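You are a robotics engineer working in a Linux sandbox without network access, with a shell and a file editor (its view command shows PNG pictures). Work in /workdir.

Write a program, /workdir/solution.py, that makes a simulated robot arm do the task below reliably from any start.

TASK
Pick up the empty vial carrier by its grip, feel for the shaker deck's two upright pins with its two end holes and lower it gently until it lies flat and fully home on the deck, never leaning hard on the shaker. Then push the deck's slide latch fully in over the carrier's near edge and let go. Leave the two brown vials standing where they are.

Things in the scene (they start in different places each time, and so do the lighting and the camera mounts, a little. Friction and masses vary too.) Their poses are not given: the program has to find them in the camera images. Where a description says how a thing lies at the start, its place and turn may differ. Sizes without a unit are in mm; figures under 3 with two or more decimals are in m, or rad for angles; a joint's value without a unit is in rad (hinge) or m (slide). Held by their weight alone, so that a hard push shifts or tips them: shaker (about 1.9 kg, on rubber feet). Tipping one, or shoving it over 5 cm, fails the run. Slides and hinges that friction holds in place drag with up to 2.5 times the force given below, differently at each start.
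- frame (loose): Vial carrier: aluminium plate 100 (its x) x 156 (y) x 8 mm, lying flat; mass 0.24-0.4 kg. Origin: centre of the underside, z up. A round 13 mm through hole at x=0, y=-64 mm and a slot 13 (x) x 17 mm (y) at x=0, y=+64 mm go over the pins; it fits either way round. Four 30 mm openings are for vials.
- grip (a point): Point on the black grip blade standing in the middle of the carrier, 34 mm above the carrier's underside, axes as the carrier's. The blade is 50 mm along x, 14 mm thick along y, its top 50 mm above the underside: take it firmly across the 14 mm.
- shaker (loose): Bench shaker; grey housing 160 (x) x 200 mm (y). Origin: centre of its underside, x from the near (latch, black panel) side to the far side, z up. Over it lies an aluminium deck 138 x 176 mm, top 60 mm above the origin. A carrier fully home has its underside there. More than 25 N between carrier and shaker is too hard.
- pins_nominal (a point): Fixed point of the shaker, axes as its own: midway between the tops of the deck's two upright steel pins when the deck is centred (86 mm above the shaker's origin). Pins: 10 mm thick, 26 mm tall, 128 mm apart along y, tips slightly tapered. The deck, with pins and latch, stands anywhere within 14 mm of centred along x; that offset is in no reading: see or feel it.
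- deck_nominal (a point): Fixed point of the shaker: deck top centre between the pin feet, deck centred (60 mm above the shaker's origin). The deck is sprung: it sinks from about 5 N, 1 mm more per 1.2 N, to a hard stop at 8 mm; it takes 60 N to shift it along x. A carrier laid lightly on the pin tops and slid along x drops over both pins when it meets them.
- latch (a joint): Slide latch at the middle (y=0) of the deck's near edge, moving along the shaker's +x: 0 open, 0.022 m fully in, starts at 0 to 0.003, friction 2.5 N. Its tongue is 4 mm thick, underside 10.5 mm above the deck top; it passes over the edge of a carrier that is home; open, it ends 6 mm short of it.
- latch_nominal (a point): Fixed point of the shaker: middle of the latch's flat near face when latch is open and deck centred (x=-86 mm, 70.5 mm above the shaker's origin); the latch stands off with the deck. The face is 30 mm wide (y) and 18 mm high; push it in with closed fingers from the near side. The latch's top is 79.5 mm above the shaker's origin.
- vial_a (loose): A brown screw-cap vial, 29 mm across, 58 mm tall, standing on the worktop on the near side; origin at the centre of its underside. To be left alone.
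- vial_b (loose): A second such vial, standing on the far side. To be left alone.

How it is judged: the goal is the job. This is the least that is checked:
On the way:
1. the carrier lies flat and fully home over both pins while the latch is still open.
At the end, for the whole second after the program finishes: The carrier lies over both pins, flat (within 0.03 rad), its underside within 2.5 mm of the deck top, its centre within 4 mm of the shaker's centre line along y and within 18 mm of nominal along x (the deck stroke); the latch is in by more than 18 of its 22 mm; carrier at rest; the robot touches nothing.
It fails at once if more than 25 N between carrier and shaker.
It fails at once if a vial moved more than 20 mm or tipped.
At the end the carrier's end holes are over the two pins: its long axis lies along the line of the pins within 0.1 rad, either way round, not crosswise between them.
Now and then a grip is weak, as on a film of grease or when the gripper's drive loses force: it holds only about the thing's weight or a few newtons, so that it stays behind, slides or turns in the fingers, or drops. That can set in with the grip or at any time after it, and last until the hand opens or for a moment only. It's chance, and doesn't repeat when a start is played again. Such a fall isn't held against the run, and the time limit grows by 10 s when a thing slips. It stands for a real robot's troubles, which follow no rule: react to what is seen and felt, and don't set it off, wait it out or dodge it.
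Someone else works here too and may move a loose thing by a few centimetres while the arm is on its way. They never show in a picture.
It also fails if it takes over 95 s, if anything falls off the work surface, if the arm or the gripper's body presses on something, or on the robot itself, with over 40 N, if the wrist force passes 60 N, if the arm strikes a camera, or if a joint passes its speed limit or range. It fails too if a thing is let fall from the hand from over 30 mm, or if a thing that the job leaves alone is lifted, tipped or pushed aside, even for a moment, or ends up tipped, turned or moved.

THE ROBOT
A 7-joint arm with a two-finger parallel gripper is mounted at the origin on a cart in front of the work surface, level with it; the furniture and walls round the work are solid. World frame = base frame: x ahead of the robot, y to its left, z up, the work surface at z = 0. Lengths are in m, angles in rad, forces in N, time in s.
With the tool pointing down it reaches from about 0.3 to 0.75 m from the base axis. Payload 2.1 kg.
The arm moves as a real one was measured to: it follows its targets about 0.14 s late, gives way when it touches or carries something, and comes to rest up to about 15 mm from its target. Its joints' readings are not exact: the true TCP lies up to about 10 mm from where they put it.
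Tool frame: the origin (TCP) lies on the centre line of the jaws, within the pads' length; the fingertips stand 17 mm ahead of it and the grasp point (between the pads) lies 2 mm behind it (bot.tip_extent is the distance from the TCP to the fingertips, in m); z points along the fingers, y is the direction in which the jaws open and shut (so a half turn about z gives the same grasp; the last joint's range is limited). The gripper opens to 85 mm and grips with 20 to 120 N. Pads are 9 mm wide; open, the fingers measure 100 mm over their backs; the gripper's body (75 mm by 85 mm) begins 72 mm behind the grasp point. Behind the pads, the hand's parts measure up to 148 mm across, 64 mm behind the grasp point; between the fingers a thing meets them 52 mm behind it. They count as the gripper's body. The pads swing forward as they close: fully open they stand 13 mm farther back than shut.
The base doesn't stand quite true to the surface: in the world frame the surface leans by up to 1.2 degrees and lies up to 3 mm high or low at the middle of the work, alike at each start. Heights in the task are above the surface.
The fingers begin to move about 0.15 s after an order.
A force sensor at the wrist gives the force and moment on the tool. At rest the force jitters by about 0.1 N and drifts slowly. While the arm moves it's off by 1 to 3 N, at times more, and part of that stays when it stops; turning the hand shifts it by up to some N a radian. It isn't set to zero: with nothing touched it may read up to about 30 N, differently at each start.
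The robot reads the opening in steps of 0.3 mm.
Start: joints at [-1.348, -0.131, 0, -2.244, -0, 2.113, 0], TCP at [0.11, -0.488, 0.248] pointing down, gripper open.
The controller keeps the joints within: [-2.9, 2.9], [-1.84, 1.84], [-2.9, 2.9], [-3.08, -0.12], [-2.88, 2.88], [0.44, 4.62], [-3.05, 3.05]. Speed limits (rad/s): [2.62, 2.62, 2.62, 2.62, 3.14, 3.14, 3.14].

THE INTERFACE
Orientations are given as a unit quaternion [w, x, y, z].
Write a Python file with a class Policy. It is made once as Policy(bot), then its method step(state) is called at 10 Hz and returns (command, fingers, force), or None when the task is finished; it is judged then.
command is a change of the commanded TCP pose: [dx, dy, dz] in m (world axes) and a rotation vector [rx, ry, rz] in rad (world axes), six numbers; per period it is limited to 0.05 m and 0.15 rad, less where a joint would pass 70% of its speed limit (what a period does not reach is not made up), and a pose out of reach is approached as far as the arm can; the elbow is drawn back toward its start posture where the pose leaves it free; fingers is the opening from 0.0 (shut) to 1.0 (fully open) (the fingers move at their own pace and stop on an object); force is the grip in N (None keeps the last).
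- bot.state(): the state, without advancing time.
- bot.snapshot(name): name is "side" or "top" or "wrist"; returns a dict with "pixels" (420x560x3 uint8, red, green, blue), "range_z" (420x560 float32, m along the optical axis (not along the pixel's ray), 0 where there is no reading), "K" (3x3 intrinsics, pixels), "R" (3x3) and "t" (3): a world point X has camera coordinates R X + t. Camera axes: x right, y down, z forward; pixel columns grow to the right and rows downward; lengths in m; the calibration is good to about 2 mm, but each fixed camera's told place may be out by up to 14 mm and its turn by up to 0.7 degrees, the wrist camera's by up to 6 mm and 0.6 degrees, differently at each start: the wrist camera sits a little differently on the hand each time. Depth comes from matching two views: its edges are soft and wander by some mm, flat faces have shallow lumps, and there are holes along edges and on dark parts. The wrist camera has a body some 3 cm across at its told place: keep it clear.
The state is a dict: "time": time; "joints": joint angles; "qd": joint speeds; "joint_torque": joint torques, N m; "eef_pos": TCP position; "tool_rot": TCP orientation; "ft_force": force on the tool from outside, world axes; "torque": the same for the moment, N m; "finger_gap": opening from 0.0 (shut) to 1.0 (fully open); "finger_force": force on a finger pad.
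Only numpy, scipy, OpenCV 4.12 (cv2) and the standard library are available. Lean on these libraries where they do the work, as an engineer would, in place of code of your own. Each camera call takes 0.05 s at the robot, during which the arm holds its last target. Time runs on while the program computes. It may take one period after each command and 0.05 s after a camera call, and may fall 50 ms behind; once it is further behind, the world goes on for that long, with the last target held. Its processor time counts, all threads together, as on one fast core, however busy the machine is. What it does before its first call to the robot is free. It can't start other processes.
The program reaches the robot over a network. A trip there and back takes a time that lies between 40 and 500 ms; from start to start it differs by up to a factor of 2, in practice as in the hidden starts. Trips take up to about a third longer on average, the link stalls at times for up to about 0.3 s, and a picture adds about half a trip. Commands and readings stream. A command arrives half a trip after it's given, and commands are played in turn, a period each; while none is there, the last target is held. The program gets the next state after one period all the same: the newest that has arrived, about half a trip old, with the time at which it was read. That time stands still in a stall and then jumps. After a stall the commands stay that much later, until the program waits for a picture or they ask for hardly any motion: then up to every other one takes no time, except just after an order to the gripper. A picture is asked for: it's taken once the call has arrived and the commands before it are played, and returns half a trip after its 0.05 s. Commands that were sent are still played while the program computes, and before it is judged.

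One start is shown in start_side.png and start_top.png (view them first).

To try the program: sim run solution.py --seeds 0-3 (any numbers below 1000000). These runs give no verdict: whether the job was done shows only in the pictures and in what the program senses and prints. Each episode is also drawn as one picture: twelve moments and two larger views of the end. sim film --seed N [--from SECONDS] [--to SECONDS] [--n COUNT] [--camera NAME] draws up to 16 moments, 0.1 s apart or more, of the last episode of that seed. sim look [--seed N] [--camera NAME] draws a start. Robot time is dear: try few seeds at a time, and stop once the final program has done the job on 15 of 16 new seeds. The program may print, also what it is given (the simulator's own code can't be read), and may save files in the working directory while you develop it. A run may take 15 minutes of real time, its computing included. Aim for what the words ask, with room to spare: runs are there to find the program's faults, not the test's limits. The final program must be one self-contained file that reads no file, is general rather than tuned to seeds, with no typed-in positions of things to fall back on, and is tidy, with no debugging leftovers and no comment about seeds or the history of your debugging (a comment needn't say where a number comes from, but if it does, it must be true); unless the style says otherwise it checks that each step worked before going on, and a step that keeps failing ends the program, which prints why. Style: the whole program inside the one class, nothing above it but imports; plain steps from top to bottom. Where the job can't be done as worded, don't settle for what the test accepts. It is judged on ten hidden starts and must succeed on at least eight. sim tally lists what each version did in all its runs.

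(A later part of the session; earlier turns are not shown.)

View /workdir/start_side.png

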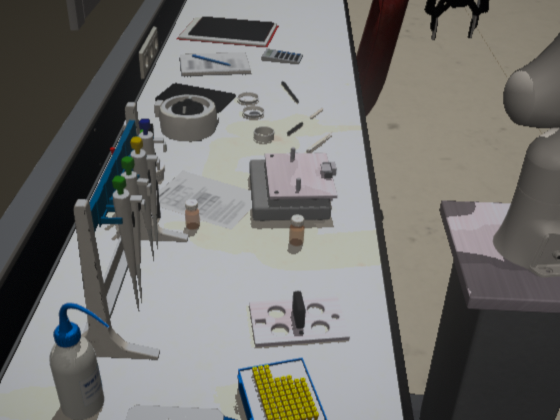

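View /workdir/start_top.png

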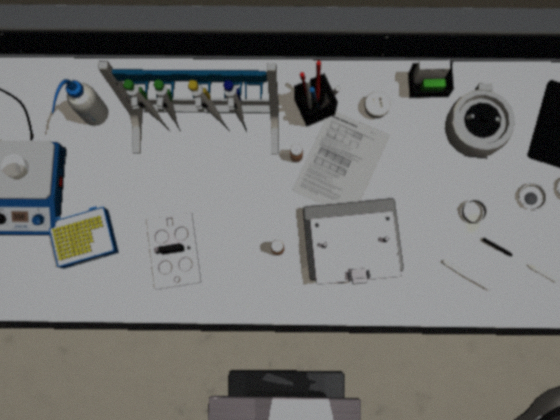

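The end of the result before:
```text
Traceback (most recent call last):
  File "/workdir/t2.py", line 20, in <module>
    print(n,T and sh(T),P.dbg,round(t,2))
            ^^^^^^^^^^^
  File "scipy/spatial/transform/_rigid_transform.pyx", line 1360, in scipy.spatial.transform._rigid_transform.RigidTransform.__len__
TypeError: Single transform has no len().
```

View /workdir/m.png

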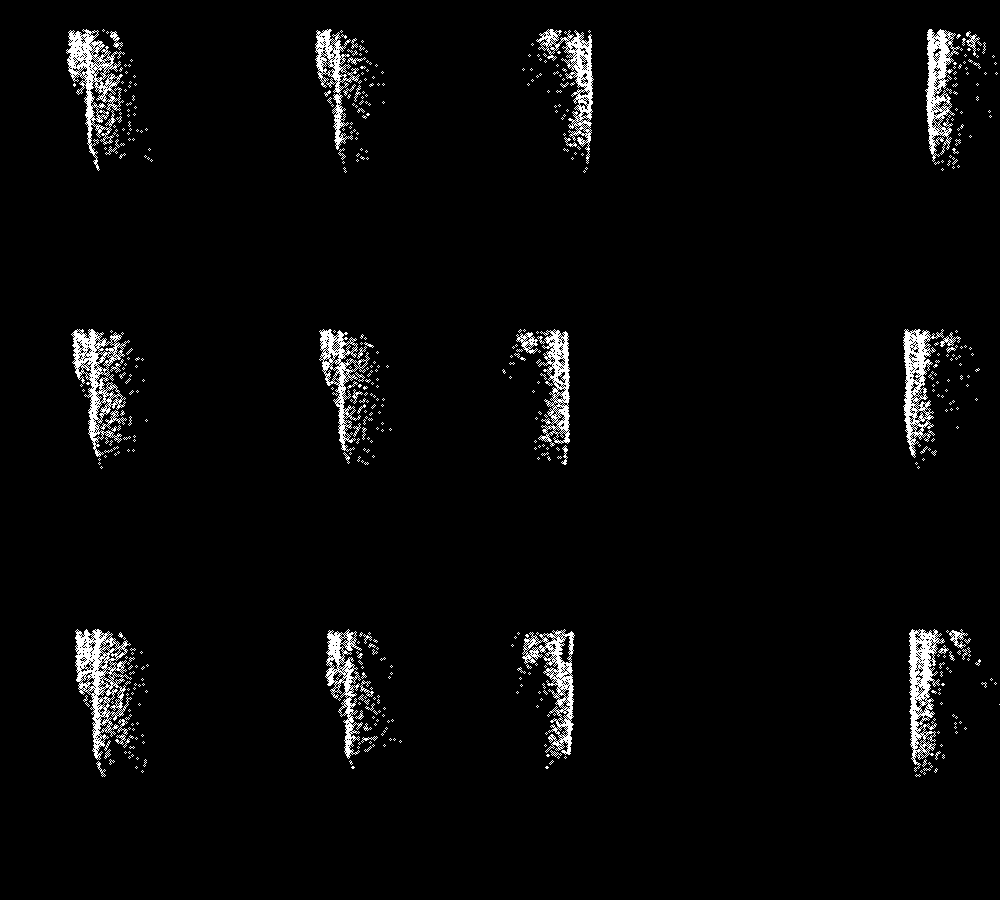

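```bash
cd /workdir; sed -i 's/T and sh(T)/None if T is None else sh(T)/' t2.py; python3 t2.py
```

View /workdir/m.png

```text
sh0 [ 538.8 -105.4   64.8    2.7    6.6  173.4] [(386, -0.64, 0.55), (397, -0.64, 0.58), (338, -0.79, 0.48), (279, -1.1, 0.49)] 0.13
    pin 83 [  6.8 -62.8  24.9]
    pin 87 [ 6.5 62.8 25. ]
s1 None [(194, 0.16, 0.59), (292, -0.96, 0.45), (309, -0.79, 0.46)] 0.16
s2 None [(109, -0.41, 0.64), (467, -0.76, 0.46), (308, -1.0, 0.41)] 0.16
s3 [ 538.8 -105.4   64.7    2.9    4.5  173.4] [(454, -0.86, 0.5), (4, -0.81, 0.48), (413, -0.78, 0.47), (104, -0.89, 0.41)] 0.16
    pin 70 [ 4.4 63.  25.5]
s4 [ 538.7 -105.4   62.6    2.6    5.1  173.4] [(492, -0.67, 0.46), (469, -0.7, 0.48), (101, -0.91, 0.41)] 0.17
    pin 177 [  5.2 -62.   25.3]
    pin 101 [ 0.6 63.4 26.9]
car c4 [  1.5  -2.9 -23.   -5.2  11.8 -28.5] [(580, -0.0, 0.33), (5, 0.6, 0.24), (315, -0.3, 0.35), (266, -0.34, 0.31)]
car s1 [  1.4  -2.8 -23.   -4.4  12.  -28.5] [(585, 0.0, 0.34), (10, 0.36, 0.78), (314, -0.31, 0.32), (289, -0.35, 0.34)]
car s3 [  1.4  -2.8 -23.   -4.5  11.7 -27.8] [(631, 0.0, 0.35), (6, 0.14, 0.27), (333, -0.26, 0.37), (298, -0.29, 0.36)]
car s4 [  1.4  -2.7 -23.   -0.7  11.3 -25.3] [(674, -0.0, 0.37), (7, 0.26, 0.28), (319, -0.31, 0.41), (343, -0.28, 0.36)]
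bench c0 [  596.9   215.7    12.2   -15.1     2.3 -1494.5] [(479, 0.07, 0.49), (335, 0.12, 0.65), (276, -0.36, 0.61), (188, -0.51, 0.53)]
bench c1 [  597.1   215.4    11.9   -14.5     1.  -1497.8] [(574, 0.02, 0.45), (237, 0.05, 0.51), (264, -0.44, 0.46), (326, -0.33, 0.41)]
bench c2 [  597.3   215.2    11.6   -14.2     1.5 -1499.8] [(705, -0.03, 0.35), (206, -0.1, 0.43), (314, -0.37, 0.39), (305, -0.37, 0.38)]
bench c3 [  595.4   215.3    11.8   -11.1     1.1 -1486.9] [(704, -0.01, 0.37), (10, -0.58, 0.54), (326, -0.43, 0.37), (355, -0.39, 0.39)]
sh0 [ 604.1  210.    64.3   -6.2   10.4 -202.2] [(433, -0.18, 0.48), (415, -0.23, 0.73), (54, 0.15, 0.4), (339, 0.04, 0.55)] 0.18
    pin 98 [  6.7 -62.8  25. ]
    pin 95 [ 6.5 64.  24.9]
s1 [ 604.1  210.    64.6   -4.9    8.7 -202.2] [(428, -0.7, 0.42), (35, -0.86, 0.69), (11, -0.8, 0.77), (309, 0.35, 0.68)] 0.16
    pin 61 [  6.2 -62.1  25.5]
    pin 116 [ 6.8 63.7 25.1]
s2 [ 604.1  210.    64.5   -5.2    8.8 -202.2] [(470, -0.9, 0.42), (26, -0.08, 0.39), (196, -0.69, 0.33), (365, 0.3, 0.54)] 0.16
    pin 65 [ 5.9 63.4 25.2]
s3 [ 604.1  210.    64.5   -5.     9.  -202.2] [(479, -0.49, 0.39), (56, -1.2, 0.34), (110, 0.44, 0.78)] 0.15
    pin 112 [  6.  -63.4  25.9]
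    pin 35 [ 6.1 66.8 26.5]
s4 [ 604.1  210.    62.2   -5.9    9.4 -202.2] [(515, -0.37, 0.39), (47, -1.13, 0.41), (85, 0.21, 0.46)] 0.16
    pin 138 [  1.7 -61.4  26.6]
    pin 154 [ 3.6 65.5 26.6]
car c4 [  1.6   3.1 -23.5  -5.7 -10.1 -44.7] [(636, -0.0, 0.31), (329, -0.05, 0.38), (275, -0.06, 0.32)]
car s1 [  1.5   3.  -23.6  -6.4  -9.5 -43.8] [(615, -0.01, 0.35), (328, -0.02, 0.4), (278, -0.01, 0.33)]
car s3 [  1.5   3.  -23.5  -6.3  -9.7 -43.8] [(658, -0.01, 0.35), (321, 0.01, 0.34), (305, 0.01, 0.36)]
car s4 [  1.7   3.  -23.5  -0.5 -14.3 -41.6] [(691, -0.0, 0.34), (300, -0.03, 0.31), (297, -0.03, 0.33)]
bench c0 [ 601.  -137.2   11.6    2.1   -0.4  975.6] [(491, 0.14, 0.51), (387, 0.23, 0.64), (274, -0.13, 0.63), (246, -0.16, 0.61)]
bench c1 [ 600.6 -137.6   11.5    1.2    0.2  975.5] [(569, 0.01, 0.47), (287, 0.01, 0.61), (296, -0.19, 0.41), (292, -0.22, 0.53)]
bench c2 [ 600.3 -137.9   11.4    1.1    1.8  974.7] [(700, 0.04, 0.38), (231, 0.11, 0.44), (341, -0.11, 0.37), (321, -0.13, 0.43)]
bench c3 [ 598.3 -136.5   11.5    0.2    1.1  992.9] [(696, 0.0, 0.34), (353, -0.1, 0.44), (340, -0.11, 0.38)]
sh0 [ 564.9  155.    61.1    7.    13.1 -178.8] [(415, 0.16, 0.65), (82, 0.9, 0.57), (234, 0.14, 0.49), (348, 0.09, 0.53)] 0.18
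    pin 111 [  6.3 -63.3  24.8]
    pin 102 [ 6.4 63.7 25. ]
s1 [ 564.9  155.    61.2    7.3   11.3 -178.8] [(411, -0.01, 0.43), (195, -0.17, 0.62), (259, -0.11, 0.38), (321, 0.17, 0.61)] 0.18
    pin 97 [  6.9 -62.9  25.2]
    pin 100 [ 6.8 63.8 25.3]
s2 None [(169, -0.32, 0.5), (332, -0.72, 0.46), (338, 0.05, 0.43)] 0.18
s3 [ 564.9  155.    61.2    7.4   11.1 -178.8] [(455, -0.05, 0.43), (3, -1.36, 0.02), (130, -0.77, 0.39), (145, -0.11, 0.44)] 0.19
s4 [ 564.9  155.    58.7    7.    10.8 -178.8] [(501, 0.04, 0.39), (145, -0.17, 0.4), (144, -0.43, 0.34)] 0.18
    pin 47 [-1.8 58.1 27. ]
car c4 [  6.4   2.2 -26.3   3.4  -2.8  44.1] [(553, 0.0, 0.35), (7, 1.5, 0.18), (277, 0.1, 0.36), (316, 0.09, 0.35)]
car s1 [  6.9   2.1 -26.3   2.3  -5.7  -6.9] [(551, 0.0, 0.31), (4, 1.64, 0.0), (300, 0.17, 0.37), (301, 0.17, 0.33)]
car s3 [  6.8   2.2 -26.3   2.3  -5.6  -5.7] [(646, -0.0, 0.35), (288, 0.14, 0.35), (321, 0.13, 0.36)]
car s4 [  6.9   2.3 -26.3   7.3  -6.5  -4.1] [(639, 0.0, 0.32), (1, 1.56, 0.0), (75, 0.32, 0.65), (316, 0.06, 0.34)]
bench c0 [  661.3  -131.3     7.7    -4.6     4.2 -1374.5] [(477, 0.19, 0.51), (344, 0.32, 0.73), (276, 0.03, 0.6), (233, 0.01, 0.52)]
bench c1 [  661.3  -131.8     7.7    -4.5     2.8 -1372.4] [(558, 0.23, 0.47), (280, 0.54, 0.58), (231, 0.09, 0.57), (324, 0.06, 0.51)]
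bench c2 [  661.   -132.      7.6    -5.2     2.1 -1371.3] [(686, 0.16, 0.39), (235, 0.63, 0.57), (264, 0.09, 0.38), (336, 0.08, 0.39)]
bench c3 [  661.7  -131.9     7.7    -4.7     2.1 -1386.4] [(684, 0.02, 0.38), (14, 1.0, 0.41), (286, -0.04, 0.4), (368, -0.03, 0.35)]
```

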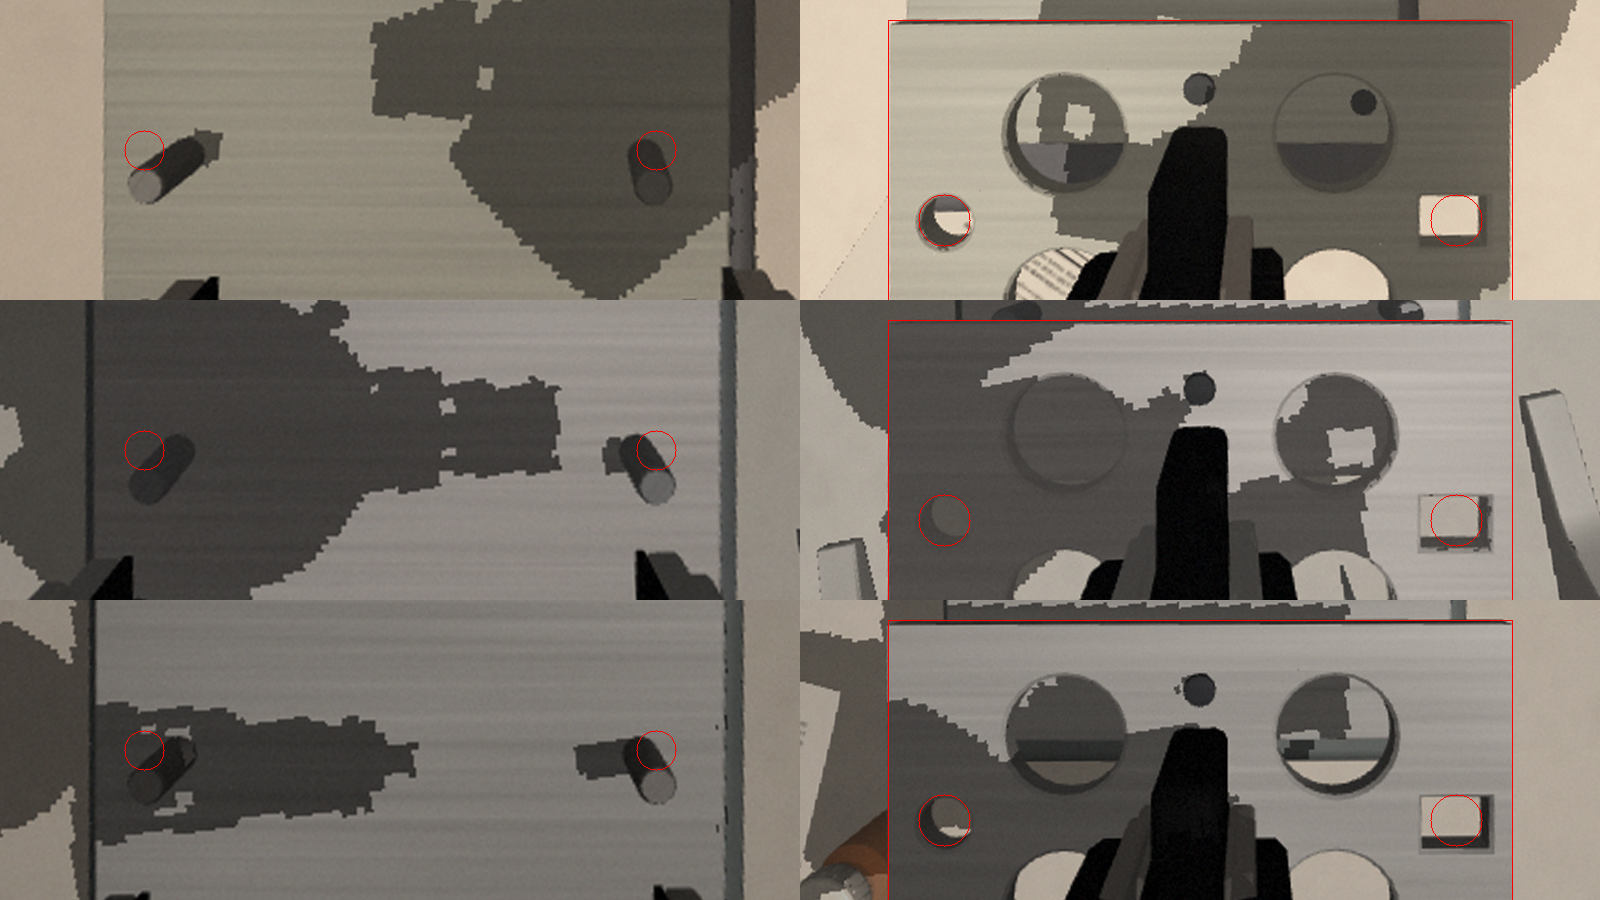

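```bash
cd /workdir; cat > solution.py <<'E'
from collections import deque

import cv2
import numpy as np
from scipy import ndimage
from scipy.optimize import least_squares
from scipy.spatial.transform import RigidTransform, Rotation


class Policy:
    """Seats the vial carrier on the shaker's pins and pushes the latch in.

    The job is a generator that yields one arm command per period. All frames have z up:
      hand     at the TCP, x along the tool's x
      carrier  at the centre of the plate's top face, x along the blade
      deck     on the deck top midway between the pins, x away from the latch
    """

    PERIOD = 0.1
    CARRIER_HALF = np.array([0.050, 0.078])
    PLATE = 0.008               # thickness of the carrier's plate
    GRASP_HEIGHT = 0.024        # TCP above the plate's top when the blade is held
    DECK_HALF = np.array([0.069, 0.088])
    DECK_HEIGHT = 0.060
    PINS_OFF_MIDDLE = 0.009     # the pins stand this far beyond the middle of the deck plate
    PIN_HEIGHT = 0.026
    LATCH_FACE = -0.086         # x of the open latch's near face in the deck frame
    LATCH_STROKE = 0.022
    PAD_HALF = 0.0045
    CARRY_HEIGHT = 0.165        # commanded TCP height above the bench; the arm sags below it
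    GRIP_FORCE = 100.0
    AJAR = 0.65                 # finger opening for taking and leaving the blade

    # ------------------------------------------------------------------ the job

    def __init__(self, bot):
        self.bot = bot
        self.state = bot.state()
        self.fresh = True
        self.fingers = 1.0
        self.target = self.hand()
        self.sent = deque([np.zeros(6)], maxlen=4)    # commands that do not show in the state yet
        self.steps = self.job()

    def step(self, state):
        self.fresh = state["time"] > self.state["time"]
        self.state = state
        try:
            command = next(self.steps)
        except StopIteration:
            return None
        except RuntimeError as why:
            print("Stopped:", why)
            return None
        self.sent.append(command)
        self.target = self.shifted(self.target, command)
        return command, self.fingers, self.GRIP_FORCE

    def job(self):
        self.calibrate_wrist_camera()
        carrier = self.survey()
        yield from self.swing_to(carrier * self.pose(x=0.02, z=0.10))
        for _ in range(4):
            carrier = yield from self.locate_carrier()
            if self.is_home(carrier):
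                break
            if (yield from self.pick_up(carrier)):
                yield from self.seat_on_pins()
            yield from self.let_go(carrier)
        else:
            if not self.is_home((yield from self.locate_carrier())):
                raise RuntimeError("the carrier could not be seated on the pins")
        yield from self.close_latch()
        self.say("done: the carrier is home and the latch is in")

    def survey(self):
        """Find the shaker and the carrier roughly from above; returns the carrier."""
        view = self.picture("top")
        radius = np.hypot(view["points"][..., 0], view["points"][..., 1])
        raised = (radius > 0.25) & (radius < 0.85) & (view["height"] > 0.025) & (view["height"] < 0.12)
        shakers, blades = [], []
        for blob in self.blobs(raised):
            x, y, length, width, yaw = self.outline(view["points"][blob])
            heights, shade = view["height"][blob], np.median(view["shade"][blob])
            shakers.append((abs(length - 0.204) + abs(width - 0.168) + 4 * abs(np.median(heights) - 0.059),
                            x, y, yaw + np.pi / 2))
            if shade < 0.5:
                blades.append((abs(length - 0.052) + abs(width - 0.019)
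                               + 2 * abs(np.percentile(heights, 90) - 0.046), x, y, yaw))
        found = []
        for name, options, limit, z in (("shaker", shakers, 0.07, self.DECK_HEIGHT),
                                        ("carrier", blades, 0.04, self.PLATE)):
            if not options or min(options)[0] > limit:
                raise RuntimeError(f"the top camera does not show the {name}")
            _, x, y, yaw = min(options)
            found.append(self.facing(self.pose(x, y, z, yaw), np.arctan2(y, x)))
        self.deck = found[0] * self.pose(x=self.PINS_OFF_MIDDLE / 2)
        return found[1]

    def locate_carrier(self):
        """Find the carrier below the open hand, from higher up if need be."""
        for rise in (0.0, 0.08, 0.08):
            if rise:
                self.fingers = 1.0
                yield from self.move(self.pose(z=rise) * self.target)
            carrier = self.find_carrier((yield from self.look()))
            if carrier is not None:
                return carrier
        raise RuntimeError("the wrist camera does not show the carrier standing upright")

    def pick_up(self, carrier):
        """Take the blade and lift; True if the carrier then hangs squarely in the fingers."""
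        self.fingers = self.AJAR
        for _ in range(3):
            yield from self.move(carrier * self.pose(z=0.085))
            expected, carrier = carrier, (yield from self.locate_carrier())
            if np.linalg.norm(self.error(carrier, expected)[:3]) < 0.008:
                break
        else:
            raise RuntimeError("the carrier does not stay in one place")
        grasp = carrier * self.pose(z=self.GRASP_HEIGHT)
        if (yield from self.servo(grasp, 0.05, 0.002, force_limit=8.0)):
            self.say("the fingers met something on the way to the blade")
            return False
        yield from self.set_fingers(0.0)
        if not self.holding():
            self.say("the fingers missed the blade")
            return False
        x, y, z = grasp.translation
        yield from self.move(self.pose(x, y, max(self.CARRY_HEIGHT, z + 0.07), self.yaw(grasp)), 0.15)
        held = self.find_held((yield from self.look()))
        if held is None or abs(held.translation[2] + self.GRASP_HEIGHT) > 0.006 or self.tilt(held) > 0.25:
            self.say("the carrier slipped on being lifted")
            return False
        return True

    def seat_on_pins(self):
        """Carry the carrier to the shaker and lower it over the pins until it lies on the deck."""
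        clear = self.PLATE + self.PIN_HEIGHT
        for beyond in (0.0, 0.035, -0.035):
            x, y, _ = self.deck.apply([beyond, 0, 0])
            yield from self.move(self.pose(x, y, self.CARRY_HEIGHT, self.yaw(self.deck)), 0.22, carrying=True)
            view = yield from self.look()
            held = self.find_held(view)
            if held is None:
                self.say("the carrier slipped on the way")
                return
            if self.update_deck(view):
                break
        else:
            raise RuntimeError("the wrist camera does not show the shaker's deck")

        for aside in (0.0, 0.0, 0.002, -0.002):
            yield from self.move(self.deck * self.pose(z=clear + 0.028) * held.inv(), 0.1)
            view = yield from self.look()
            held = self.find_held(view)
            if held is None:
                self.say("the carrier slipped above the pins")
                return
            if not self.update_deck(view):
                raise RuntimeError("the shaker's deck is no longer in sight")
            zero = self.state["ft_force"].copy()
            above, onto, home = (self.deck * self.pose(y=aside, z=z) * held.inv()
                                 for z in (clear + 0.003, clear - 0.010, self.PLATE - 0.004))
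            if not (yield from self.servo(above, 0.015, 0.0007, 2.5, zero)):
                yield from self.servo(onto, 0.010, 0.004, 2.5, zero)
            if self.height_over(onto) > 0.006:
                self.say("on the pin tops: feeling for the holes")
                if not (yield from self.feel_for_pins(onto, zero)):
                    continue
            yield from self.servo(home, 0.015, 0.001, 5.0, zero)
            if self.height_over(home) < 0.008:
                return
            self.say("the carrier stuck on the pins")
        self.say("the holes did not find the pins")

    def feel_for_pins(self, onto, zero):
        """Slide the carrier lightly along x on the pin tops; True once it drops over them."""
        along, aside, up = self.deck.rotation.as_matrix().T
        for reach in (0.004, -0.005):
            for _ in range(35):
                error = self.error(onto, self.hand())
                if self.height_over(onto) < 0.005:
                    return True
                if (reach + error[:3] @ along) * reach < 0 or not self.holding():
                    break
                load = (self.state["ft_force"] - zero) @ up
                slide = (0.0006 * np.sign(reach) * along + 0.1 * (error[:3] @ aside) * aside
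                         + np.clip(0.0003 * (load - 3.0), -0.001, 0.002) * up)
                yield np.r_[slide, 0.1 * error[3:]] * self.fresh
        return False

    def let_go(self, place):
        """Open the hand and rise. A carrier still hanging in it is first set down at `place`."""
        if self.holding():
            held = self.find_held((yield from self.look()))
            if held is None:
                held = self.pose(z=-self.GRASP_HEIGHT)
            if not self.is_on_deck(self.hand() * held, 0.006):
                yield from self.set_down(place, held)
        yield from self.set_fingers(self.AJAR)
        x, y, z = self.hand().translation
        if z < self.CARRY_HEIGHT - 0.025:
            yield from self.move(self.pose(x, y, min(z + 0.075, self.CARRY_HEIGHT), self.yaw(self.hand())), 0.15)

    def set_down(self, place, held):
        """Lower the carrier onto the spot it was taken from until it is felt to rest there."""
        place = self.facing(place, np.arctan2(*place.translation[1::-1]))
        x, y, z = place.translation
        if np.linalg.norm(self.hand().translation[:2] - [x, y]) > 0.02:
            yield from self.move(self.pose(z=self.CARRY_HEIGHT - self.target.translation[2]) * self.target, 0.1)
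            yield from self.move(self.pose(x, y, self.CARRY_HEIGHT, self.yaw(place)), 0.2)
        else:
            place = self.facing(place, self.yaw(self.hand()))
        yield from self.settle()
        zero = self.state["ft_force"].copy()
        if not (yield from self.servo(place * self.pose(z=0.02) * held.inv(), 0.04, 0.01, 5.0, zero)):
            yield from self.servo(place * self.pose(z=self.GRASP_HEIGHT - 0.008), 0.015, 0.002, 4.0, zero)

    def close_latch(self):
        """Push the latch in with the shut fingertips and look that it went in."""
        tips = self.bot.tip_extent + 0.008
        face = self.LATCH_FACE - self.PAD_HALF
        for force in (9.0, 12.0, 15.0):
            self.fingers = 0.0
            yield from self.move(self.deck * self.pose(x=face - 0.016, z=0.085), 0.2)
            yield from self.move(self.deck * self.pose(x=face - 0.016, z=tips + 0.022), 0.1)
            yield from self.settle()
            if not (yield from self.servo(self.deck * self.pose(x=face - 0.012, z=tips), 0.03, 0.002, 5.0)):
                yield from self.servo(self.deck * self.pose(x=face + self.LATCH_STROKE + 0.005, z=tips),
                                      0.02, 0.001, force)
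                yield from self.settle()
            yield from self.move(self.deck * self.pose(x=face - 0.005, z=tips + 0.008), 0.1)
            yield from self.move(self.deck * self.pose(x=face - 0.005, z=0.095), 0.2)
            self.fingers = self.AJAR
            yield from self.move(self.deck * self.pose(x=-0.01, z=0.105), 0.2)
            if not self.is_home((yield from self.locate_carrier())):
                raise RuntimeError("the carrier is no longer home after pushing the latch")
            travel = self.latch_travel(self.view, self.deck)
            self.say(f"the latch is in by {travel * 1000:.1f} mm")
            if travel > self.LATCH_STROKE - 0.002:
                return
        raise RuntimeError("the latch does not go fully in")

    # ------------------------------------------------------------------ checks

    def holding(self):
        return 0.09 < self.state["finger_gap"] < 0.25

    def is_on_deck(self, carrier, tolerance):
        offset = self.deck.inv() * self.facing(carrier, self.yaw(self.deck))
        x, y, z = offset.translation
        return (np.hypot(x, y) < 0.005 and abs(z - self.PLATE) < tolerance
                and offset.rotation.magnitude() < 20 * tolerance)

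    def is_home(self, carrier):
        """Whether the latest picture shows this carrier flat on the deck and over both pins."""
        if np.linalg.norm(self.error(carrier, self.deck)[:3]) > 0.07:
            return False
        return self.update_deck(self.view) and self.is_on_deck(carrier, 0.002)

    def height_over(self, goal):
        return self.in_frame(goal, self.hand().translation)[2]

    def say(self, text):
        print(f"{self.state['time']:5.1f} s  {text}")

    # ------------------------------------------------------------------ motion

    def move(self, goal, speed=0.25, carrying=False):
        """Take the commanded pose smoothly to `goal`; when carrying, stop if the load is lost."""
        span = self.error(goal, self.target)
        for share in self.easing(max(np.linalg.norm(span[:3]) / speed, np.linalg.norm(span[3:]) / 1.0)):
            if carrying and not self.holding():
                return
            yield share * span

    def swing_to(self, goal):
        """A long move that goes round the base and comes down only towards its end."""
        start, end = self.target.translation, goal.translation
        radii = np.hypot(*start[:2]), np.hypot(*end[:2])
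        bearings = np.arctan2(start[1], start[0]), np.arctan2(end[1], end[0])
        turn = self.error(goal, self.target)[3:]
        shares = self.easing(max(abs(bearings[1] - bearings[0]) / 0.9, np.linalg.norm(turn) / 1.1))
        for share, done in zip(shares, np.cumsum(shares)):
            radius, bearing = np.interp(done ** 3, [0, 1], radii), np.interp(done, [0, 1], bearings)
            z = np.interp(done ** 3, [0, 1], [start[2], end[2]])
            point = np.array([radius * np.cos(bearing), radius * np.sin(bearing), z])
            yield np.r_[point - self.target.translation, share * turn]

    def easing(self, duration):
        """Shares of a move, one per period, that peak at the pace 1 / duration."""
        count = max(5, int(np.ceil(np.pi / 2 * duration / self.PERIOD)))
        return np.diff(1 - np.cos(np.linspace(0, np.pi, count + 1))) / 2

    def servo(self, goal, speed, tolerance, force_limit, zero=None):
        """Steer the measured pose to `goal`, which takes up the arm's sag and joint friction.

        Returns True if it stopped because the wrist force rose by more than `force_limit`.
        """
        zero = self.state["ft_force"].copy() if zero is None else zero
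        way = self.error(goal, self.hand())[:3]
        distance = np.linalg.norm(way)
        way /= distance
        for _ in range(int((distance / speed + 3.5) / self.PERIOD)):
            if (zero - self.state["ft_force"]) @ way > force_limit:
                return True
            error = self.error(goal, self.hand())
            if np.linalg.norm(error[:3]) < tolerance and np.linalg.norm(error[3:]) < 12 * tolerance:
                break
            command = 0.5 * (error - np.sum(self.sent, axis=0))
            ahead = command[:3] @ way
            command[:3] += (np.clip(ahead, -speed * self.PERIOD, speed * self.PERIOD) - ahead) * way
            yield command * self.fresh
        return False

    def settle(self):
        for waited in range(15):
            if waited >= 3 and self.fresh and np.abs(self.state["qd"]).max() < 0.02:
                return
            yield np.zeros(6)

    def set_fingers(self, opening):
        """Order an opening and wait until the fingers have reached it or stopped on something."""
        self.fingers = opening
        start = self.state["finger_gap"]
        for _ in range(25):
            before = self.state["finger_gap"]
            yield np.zeros(6)
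            gap = self.state["finger_gap"]
            if abs(gap - opening) < 0.05 or (self.fresh and abs(gap - start) > 0.05 and abs(gap - before) < 0.005):
                return

    # ------------------------------------------------------------------ seeing

    def calibrate_wrist_camera(self):
        """Measure how far the camera sits from its told place, from the open fingertips."""
        shot = self.bot.snapshot("wrist")
        hand = self.hand()
        self.camera_to_hand = RigidTransform.from_components(shot["t"], Rotation.from_matrix(shot["R"])) * hand
        points = self.in_frame(hand, self.unproject(shot, shot["range_z"])[1])
        x, y, z = np.moveaxis(points, 2, 0)
        pads = (np.abs(x) < 0.025) & (np.abs(y) < 0.07) & (np.abs(z - 0.005) < 0.025)
        pads &= ndimage.binary_erosion(ndimage.binary_closing(pads))
        tips = []
        for side in (y > 0.025, y < -0.025):
            finger = points[pads & side]
            if len(finger) < 100:
                raise RuntimeError("the wrist camera does not show the fingertips")
            lowest = np.percentile(finger[:, 2], 3)
            tip = finger[finger[:, 2] < lowest + 0.012]
            tips.append([np.percentile(tip[:, 0], 25), np.median(tip[:, 1]), lowest])
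        self.camera_offset = np.array([-self.PAD_HALF, 0.0, 0.0]) - np.mean(tips, axis=0)

    def look(self):
        yield from self.settle()
        self.view = self.picture("wrist")
        yield np.zeros(6)
        return self.view

    def picture(self, camera):
        """World points, heights above the bench and brightness relative to it, pixel by pixel."""
        shot = self.bot.snapshot(camera)
        nearest = ndimage.distance_transform_edt(shot["range_z"] == 0, return_distances=False, return_indices=True)
        eye, points = self.unproject(shot, cv2.medianBlur(shot["range_z"][tuple(nearest)], 3))
        hand = None
        if camera == "wrist":
            to_camera = RigidTransform.from_components(shot["t"], Rotation.from_matrix(shot["R"]))
            hand = to_camera.inv() * self.camera_to_hand
            offset = hand.rotation.apply(self.camera_offset)
            eye, points = eye + offset, points + offset
        low = (np.abs(points[..., 2]) < 0.035) & (np.hypot(points[..., 0], points[..., 1]) < 0.8)
        if low.sum() < 1000:
            raise RuntimeError(f"the {camera} camera does not show the bench")
        bench = self.fit_plane(self.pose(), points[low], 0.0015 if camera == "wrist" else 0.004)
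        grey = shot["pixels"].mean(axis=2)
        return {"eye": eye, "points": points, "hand": hand, "bench": bench,
                "height": self.in_frame(bench, points)[..., 2], "shade": grey / np.percentile(grey[low], 70)}

    def find_carrier(self, view):
        """The carrier standing free below the hand, found by its black blade; None if unseen."""
        points = view["points"]
        below_hand = self.in_frame(view["hand"], points)[..., 2] < -0.015
        dark = view["shade"] < 0.22
        for blob in self.blobs(ndimage.binary_opening(dark & below_hand & (view["height"] > 0.025), iterations=2)):
            blade = points[blob]
            x, y, length, width, yaw = self.outline(blade)
            if not (0.035 < length < 0.085 and width < 0.045):
                continue
            top = np.array([x, y, np.percentile(blade[:, 2], 75)])
            around = ~dark & (np.linalg.norm(points - top, axis=2) < 0.066) & (points[..., 2] < top[2] - 0.02)
            if around.sum() < 1000:
                continue
            face = self.fit_plane(self.pose(*top), points[around], 0.0012)
            blade = self.in_frame(face, blade)
            x, y, _, _, yaw = self.outline(blade[blade[:, 2] > np.percentile(blade[:, 2], 75) - 0.008])
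            carrier = self.fit_plate(view, face * self.pose(x, y, 0, yaw), self.CARRIER_HALF, 0.016, 0.2, 0.004)
            if carrier is not None:
                return self.facing(carrier, self.yaw(view["hand"]))
        return None

    def find_held(self, view):
        """The carrier's pose in the hand; None if it is not there."""
        if not self.holding():
            return None
        guess = view["hand"] * self.pose(z=-self.GRASP_HEIGHT - 0.008)
        carrier = self.fit_plate(view, guess, self.CARRIER_HALF, 0.024, 0.2, 0.024)
        return None if carrier is None else view["hand"].inv() * carrier

    def update_deck(self, view):
        """Measure the deck anew from its edges; False unless they and the latch are in sight."""
        x, y, _ = self.in_frame(view["bench"], self.deck.apply([-self.PINS_OFF_MIDDLE, 0, 0]))
        guess = view["bench"] * self.pose(x, y, self.DECK_HEIGHT - 0.001, self.yaw(self.deck))
        plate = self.fit_plate(view, guess, self.DECK_HALF, 0.056, 0.25, 0.005)
        if plate is None:
            return False
        deck = plate * self.pose(x=self.PINS_OFF_MIDDLE)
        if not -0.004 < self.latch_travel(view, deck) < self.LATCH_STROKE + 0.004:
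            return False
        self.deck = deck
        return True

    def latch_travel(self, view, deck):
        """How far the latch is in; NaN if it is not seen."""
        x, y, z = np.moveaxis(self.in_frame(deck, view["points"]), 2, 0)
        latch = (np.abs(y) < 0.010) & (np.abs(z - 0.017) < 0.005) & (np.abs(x - self.LATCH_FACE - 0.01) < 0.03)
        return np.percentile(x[latch], 2) - self.LATCH_FACE if latch.sum() > 100 else np.nan

    def fit_plate(self, view, guess, half, shift, turn, band):
        """Pose of a rectangular plate's top face, from its plane and its near and side edges.

        It is sought within `shift`, `turn` and the height `band` of `guess`; None if not there.
        """
        inside = (np.abs(self.in_frame(guess, view["points"])) < [*half, band]).all(axis=2)
        if inside.sum() < 1500:
            return None
        face = self.fit_plane(guess, view["points"][inside], 0.0012)

        # The rim is where the depth has fallen half way from the face to what lies below it.
        local, eye = self.in_frame(face, view["points"]), self.in_frame(face, view["eye"])
        height, window = local[..., 2].astype(np.float32), np.ones((7, 7), np.uint8)
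        top, foot = cv2.dilate(height, window), cv2.erode(height, window)
        upper = height > (top + foot) / 2
        rim = local[ndimage.binary_dilation(upper) & ~ndimage.binary_erosion(upper)
                    & (np.abs(top) < 0.002) & (foot < -0.005)]
        rim = (eye + (rim - eye) * eye[2] / (eye[2] - rim[:, 2:]))[:, :2]
        rim = rim[(np.abs(rim) < half + shift + 0.02).all(axis=1)]
        if len(rim) < 300:
            return None

        def misfit(fit, points):
            dx, dy, cos, sin = points[:, 0] - fit[0], points[:, 1] - fit[1], np.cos(fit[2]), np.sin(fit[2])
            return np.maximum(np.abs(dx * cos + dy * sin) - half[0], np.abs(dy * cos - dx * sin) - half[1])

        shifts = np.arange(-shift, shift + 0.001, 0.004)
        grid = np.array(np.meshgrid(shifts, shifts, np.arange(-turn, turn + 0.01, 0.05))).reshape(3, -1, 1)
        costs = np.minimum(np.abs(misfit(grid, rim[::1 + len(rim) // 200])), 0.005).sum(axis=1)
        fit = grid[:, costs.argmin(), 0]
        for reach in (0.006, 0.002):
            near = rim[np.abs(misfit(fit, rim)) < reach]
            if len(near) < 200:
                return None
            fit = fit + least_squares(lambda change: misfit(fit + change, near), np.zeros(3),
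                                      loss="soft_l1", f_scale=0.0007).x
        found = self.pose(fit[0], fit[1], 0, fit[2])
        x, y, _ = self.in_frame(found, np.c_[near, np.zeros(len(near))]).T
        ends = np.abs(x) < half[0] - 0.004
        if (~ends).sum() < 150 or min((ends & (y > 0)).sum(), (ends & (y < 0)).sum()) < 20:
            return None
        return face * found

    def fit_plane(self, frame, points, tolerance):
        """`frame` raised and tilted onto the plane that holds most of the points."""
        local = self.in_frame(frame, points[::1 + len(points) // 4000])
        terms = np.c_[local[:, :2], np.ones(len(local))]
        picks = np.random.default_rng(0).integers(len(local), size=(150, 3))
        planes = (np.linalg.pinv(terms[picks]) @ local[picks, 2:])[..., 0]
        plane = planes[(np.abs(terms @ planes.T - local[:, 2:]) < tolerance).sum(axis=0).argmax()]
        for _ in range(3):
            near = np.abs(terms @ plane - local[:, 2]) < tolerance
            plane = np.linalg.lstsq(terms[near], local[near, 2], rcond=None)[0]
        tilt = Rotation.align_vectors([-plane[0], -plane[1], 1], [0, 0, 1])[0]
        return frame * RigidTransform.from_components([0, 0, plane[2]], tilt)

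    @staticmethod
    def unproject(shot, depth):
        """The camera's place and every pixel's world point."""
        rows, cols = np.indices(depth.shape)
        rays = np.dstack([cols, rows, np.ones_like(depth)]) @ (np.linalg.inv(shot["K"]).T @ shot["R"])
        eye = -shot["R"].T @ shot["t"]
        return eye, eye + rays * depth[..., None]

    @staticmethod
    def blobs(mask):
        labels, _ = ndimage.label(mask)
        return [pixels for pixels in ndimage.value_indices(labels, ignore_value=0).values() if len(pixels[0]) > 30]

    @staticmethod
    def outline(points):
        """Centre, length, width and direction of the length of the points' bounding rectangle."""
        (x, y), (a, b), angle = cv2.minAreaRect(points[:, :2].astype(np.float32))
        return x, y, max(a, b), min(a, b), np.radians(angle if a > b else angle + 90)

    # ------------------------------------------------------------------ frames

    def hand(self):
        tool = Rotation.from_quat(self.state["tool_rot"], scalar_first=True)
        return RigidTransform.from_components(self.state["eef_pos"], tool * Rotation.from_euler("x", np.pi))

    def facing(self, frame, yaw):
        """`frame`, or the same half a turn round, whichever points nearer to `yaw`."""
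        return frame if np.cos(self.yaw(frame) - yaw) >= 0 else frame * self.pose(yaw=np.pi)

    @staticmethod
    def pose(x=0.0, y=0.0, z=0.0, yaw=0.0):
        return RigidTransform.from_components([x, y, z], Rotation.from_euler("z", yaw))

    @staticmethod
    def yaw(frame):
        return frame.rotation.as_euler("xyz")[2]

    @staticmethod
    def tilt(frame):
        return np.arccos(np.clip(frame.as_matrix()[2, 2], -1, 1))

    @staticmethod
    def in_frame(frame, points):
        return (points - frame.translation) @ frame.rotation.as_matrix()

    @staticmethod
    def error(goal, frame):
        """The command that takes `frame` to `goal`."""
        return np.r_[goal.translation - frame.translation, (goal.rotation * frame.rotation.inv()).as_rotvec()]

    @staticmethod
    def shifted(frame, command):
        return RigidTransform.from_components(frame.translation + command[:3],
                                              Rotation.from_rotvec(command[3:]) * frame.rotation)
E
cat > dbg_tail.py <<'E'


import pickle, time
np.set_printoptions(precision=1, suppress=True, linewidth=200)
Base = Policy
def mm(T): return None if T is None else np.r_[T.translation, T.rotation.as_euler('xyz')] * 1e3
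class Spy:
    def __init__(s, bot, rec): s.bot, s.rec, s.tip_extent = bot, rec, bot.tip_extent
    def state(s): return s.bot.state()
    def snapshot(s, n):
        x = s.bot.snapshot(n); s.rec['shots'].append((n, len(s.rec['log']), x)); return x
class Policy(Base):
    def __init__(s, bot):
        s.rec = {'shots': [], 'log': []}; s.tag = ''
        super().__init__(Spy(bot, s.rec))
    def step(s, st):
        try: r = super().step(st)
        except Exception:
            import traceback; print(traceback.format_exc()); r = None
        s.rec['log'].append((st, s.target.as_matrix(), s.fingers, s.tag))
        if r is None or (st['time'] > 90 and len(s.rec['log']) % 20 == 0):
            n = f'/workdir/d/run{time.time_ns() % 10**12}.pkl'; pickle.dump(s.rec, open(n, 'wb')); print(n)
        return r
    def calibrate_wrist_camera(s):
        super().calibrate_wrist_camera(); s.say(f'cam {s.camera_offset*1e3}')
    def find_carrier(s, v):
        r = super().find_carrier(v)
        s.say(f'carrier {mm(r)}'); return r
    def find_held(s, v):
        r = super().find_held(v); s.say(f'held {mm(r)} gap {s.state["finger_gap"]:.3f} F {s.state["finger_force"]:.0f}' + ('' if r is None else f' rel {mm(s.deck.inv()*v["hand"]*r)}')); return r
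    def update_deck(s, v):
        r = super().update_deck(v); s.say(f'deck {r} {mm(s.deck)} latch {s.latch_travel(v, s.deck)*1e3:.1f}'); return r
    def is_on_deck(s, c, t):
        r = super().is_on_deck(c, t); s.say(f'on_deck {r} {mm(s.deck.inv()*c)}'); return r
    def servo(s, goal, speed, tol, lim, zero=None):
        z = s.state['ft_force'].copy() if zero is None else zero; s.tag = mm(goal)
        r = yield from super().servo(goal, speed, tol, lim, zero)
        s.tag = ''
        s.say(f'  servo {r} err {mm(goal.inv()*s.hand())} F {s.state["ft_force"]-z}'); return r
E
cat > mk.sh <<'E'
cat solution.py dbg_tail.py $1 > dbg.py
E
sh mk.sh; sim run dbg.py --seeds 0,5
```

```text
seed 0: ran (9.09 s)
  peaks (forces smoothed over 0.04 s; joint_speed as a share of its limit): {'wrist_N': 0.59, 'joint_speed': 0.17}
  printed:
      0.0 s  cam [-2.8 -3.7 -2.4]
      5.4 s  carrier [ 602.7 -141.5    9.     1.9    1.6  975.7]
      7.7 s  carrier [ 602.4 -141.9    9.1    1.4    1.5  972.4]
    Traceback (most recent call last):
      File "/workdir/dbg.py", line 555, in step
        try: r = super().step(st)
                 ~~~~~~~~~~~~^^^^
      File "/workdir/dbg.py", line 49, in step
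        command = next(self.steps)
      File "/workdir/dbg.py", line 67, in job
        if (yield from self.pick_up(carrier)):
            ^^^^^^^^^^^^^^^^^^^^^^^^^^^^^^^^
      File "/workdir/dbg.py", line 122, in pick_up
        if (yield from self.servo(grasp, 0.05, 0.002, force_limit=8.0)):
                       ~~~~~~~~~~^^^^^^^^^^^^^^^^^^^^^^^^^^^^^^^^^^^^^
    TypeError: Policy.servo() got an unexpected keyword argument 'force_limit'
    
    /workdir/d/run267136117598.pkl
seed 5: ran (8.65 s)
  peaks (forces smoothed over 0.04 s; joint_speed as a share of its limit): {'wrist_N': 5.55, 'joint_speed': 0.29}
  printed:
      0.0 s  cam [ 4.7 -3.3  1.7]
      5.0 s  carrier [  651.    133.3     7.5    -8.8     6.9 -1176.5]
      7.3 s  carrier [  650.9   133.6     7.6    -8.7     7.5 -1176.5]
    Traceback (most recent call last):
      File "/workdir/dbg.py", line 555, in step
        try: r = super().step(st)
                 ~~~~~~~~~~~~^^^^
      File "/workdir/dbg.py", line 49, in step
        command = next(self.steps)
      File "/workdir/dbg.py", line 67, in job
        if (yield from self.pick_up(carrier)):
            ^^^^^^^^^^^^^^^^^^^^^^^^^^^^^^^^
      File "/workdir/dbg.py", line 122, in pick_up
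        if (yield from self.servo(grasp, 0.05, 0.002, force_limit=8.0)):
                       ~~~~~~~~~~^^^^^^^^^^^^^^^^^^^^^^^^^^^^^^^^^^^^^
    TypeError: Policy.servo() got an unexpected keyword argument 'force_limit'
    
    /workdir/d/run267336830812.pkl
seed 0 drawn, picture: /workdir/pics/film_10_0.png
seed 5 drawn, picture: /workdir/pics/film_10_5.png
2 run
```

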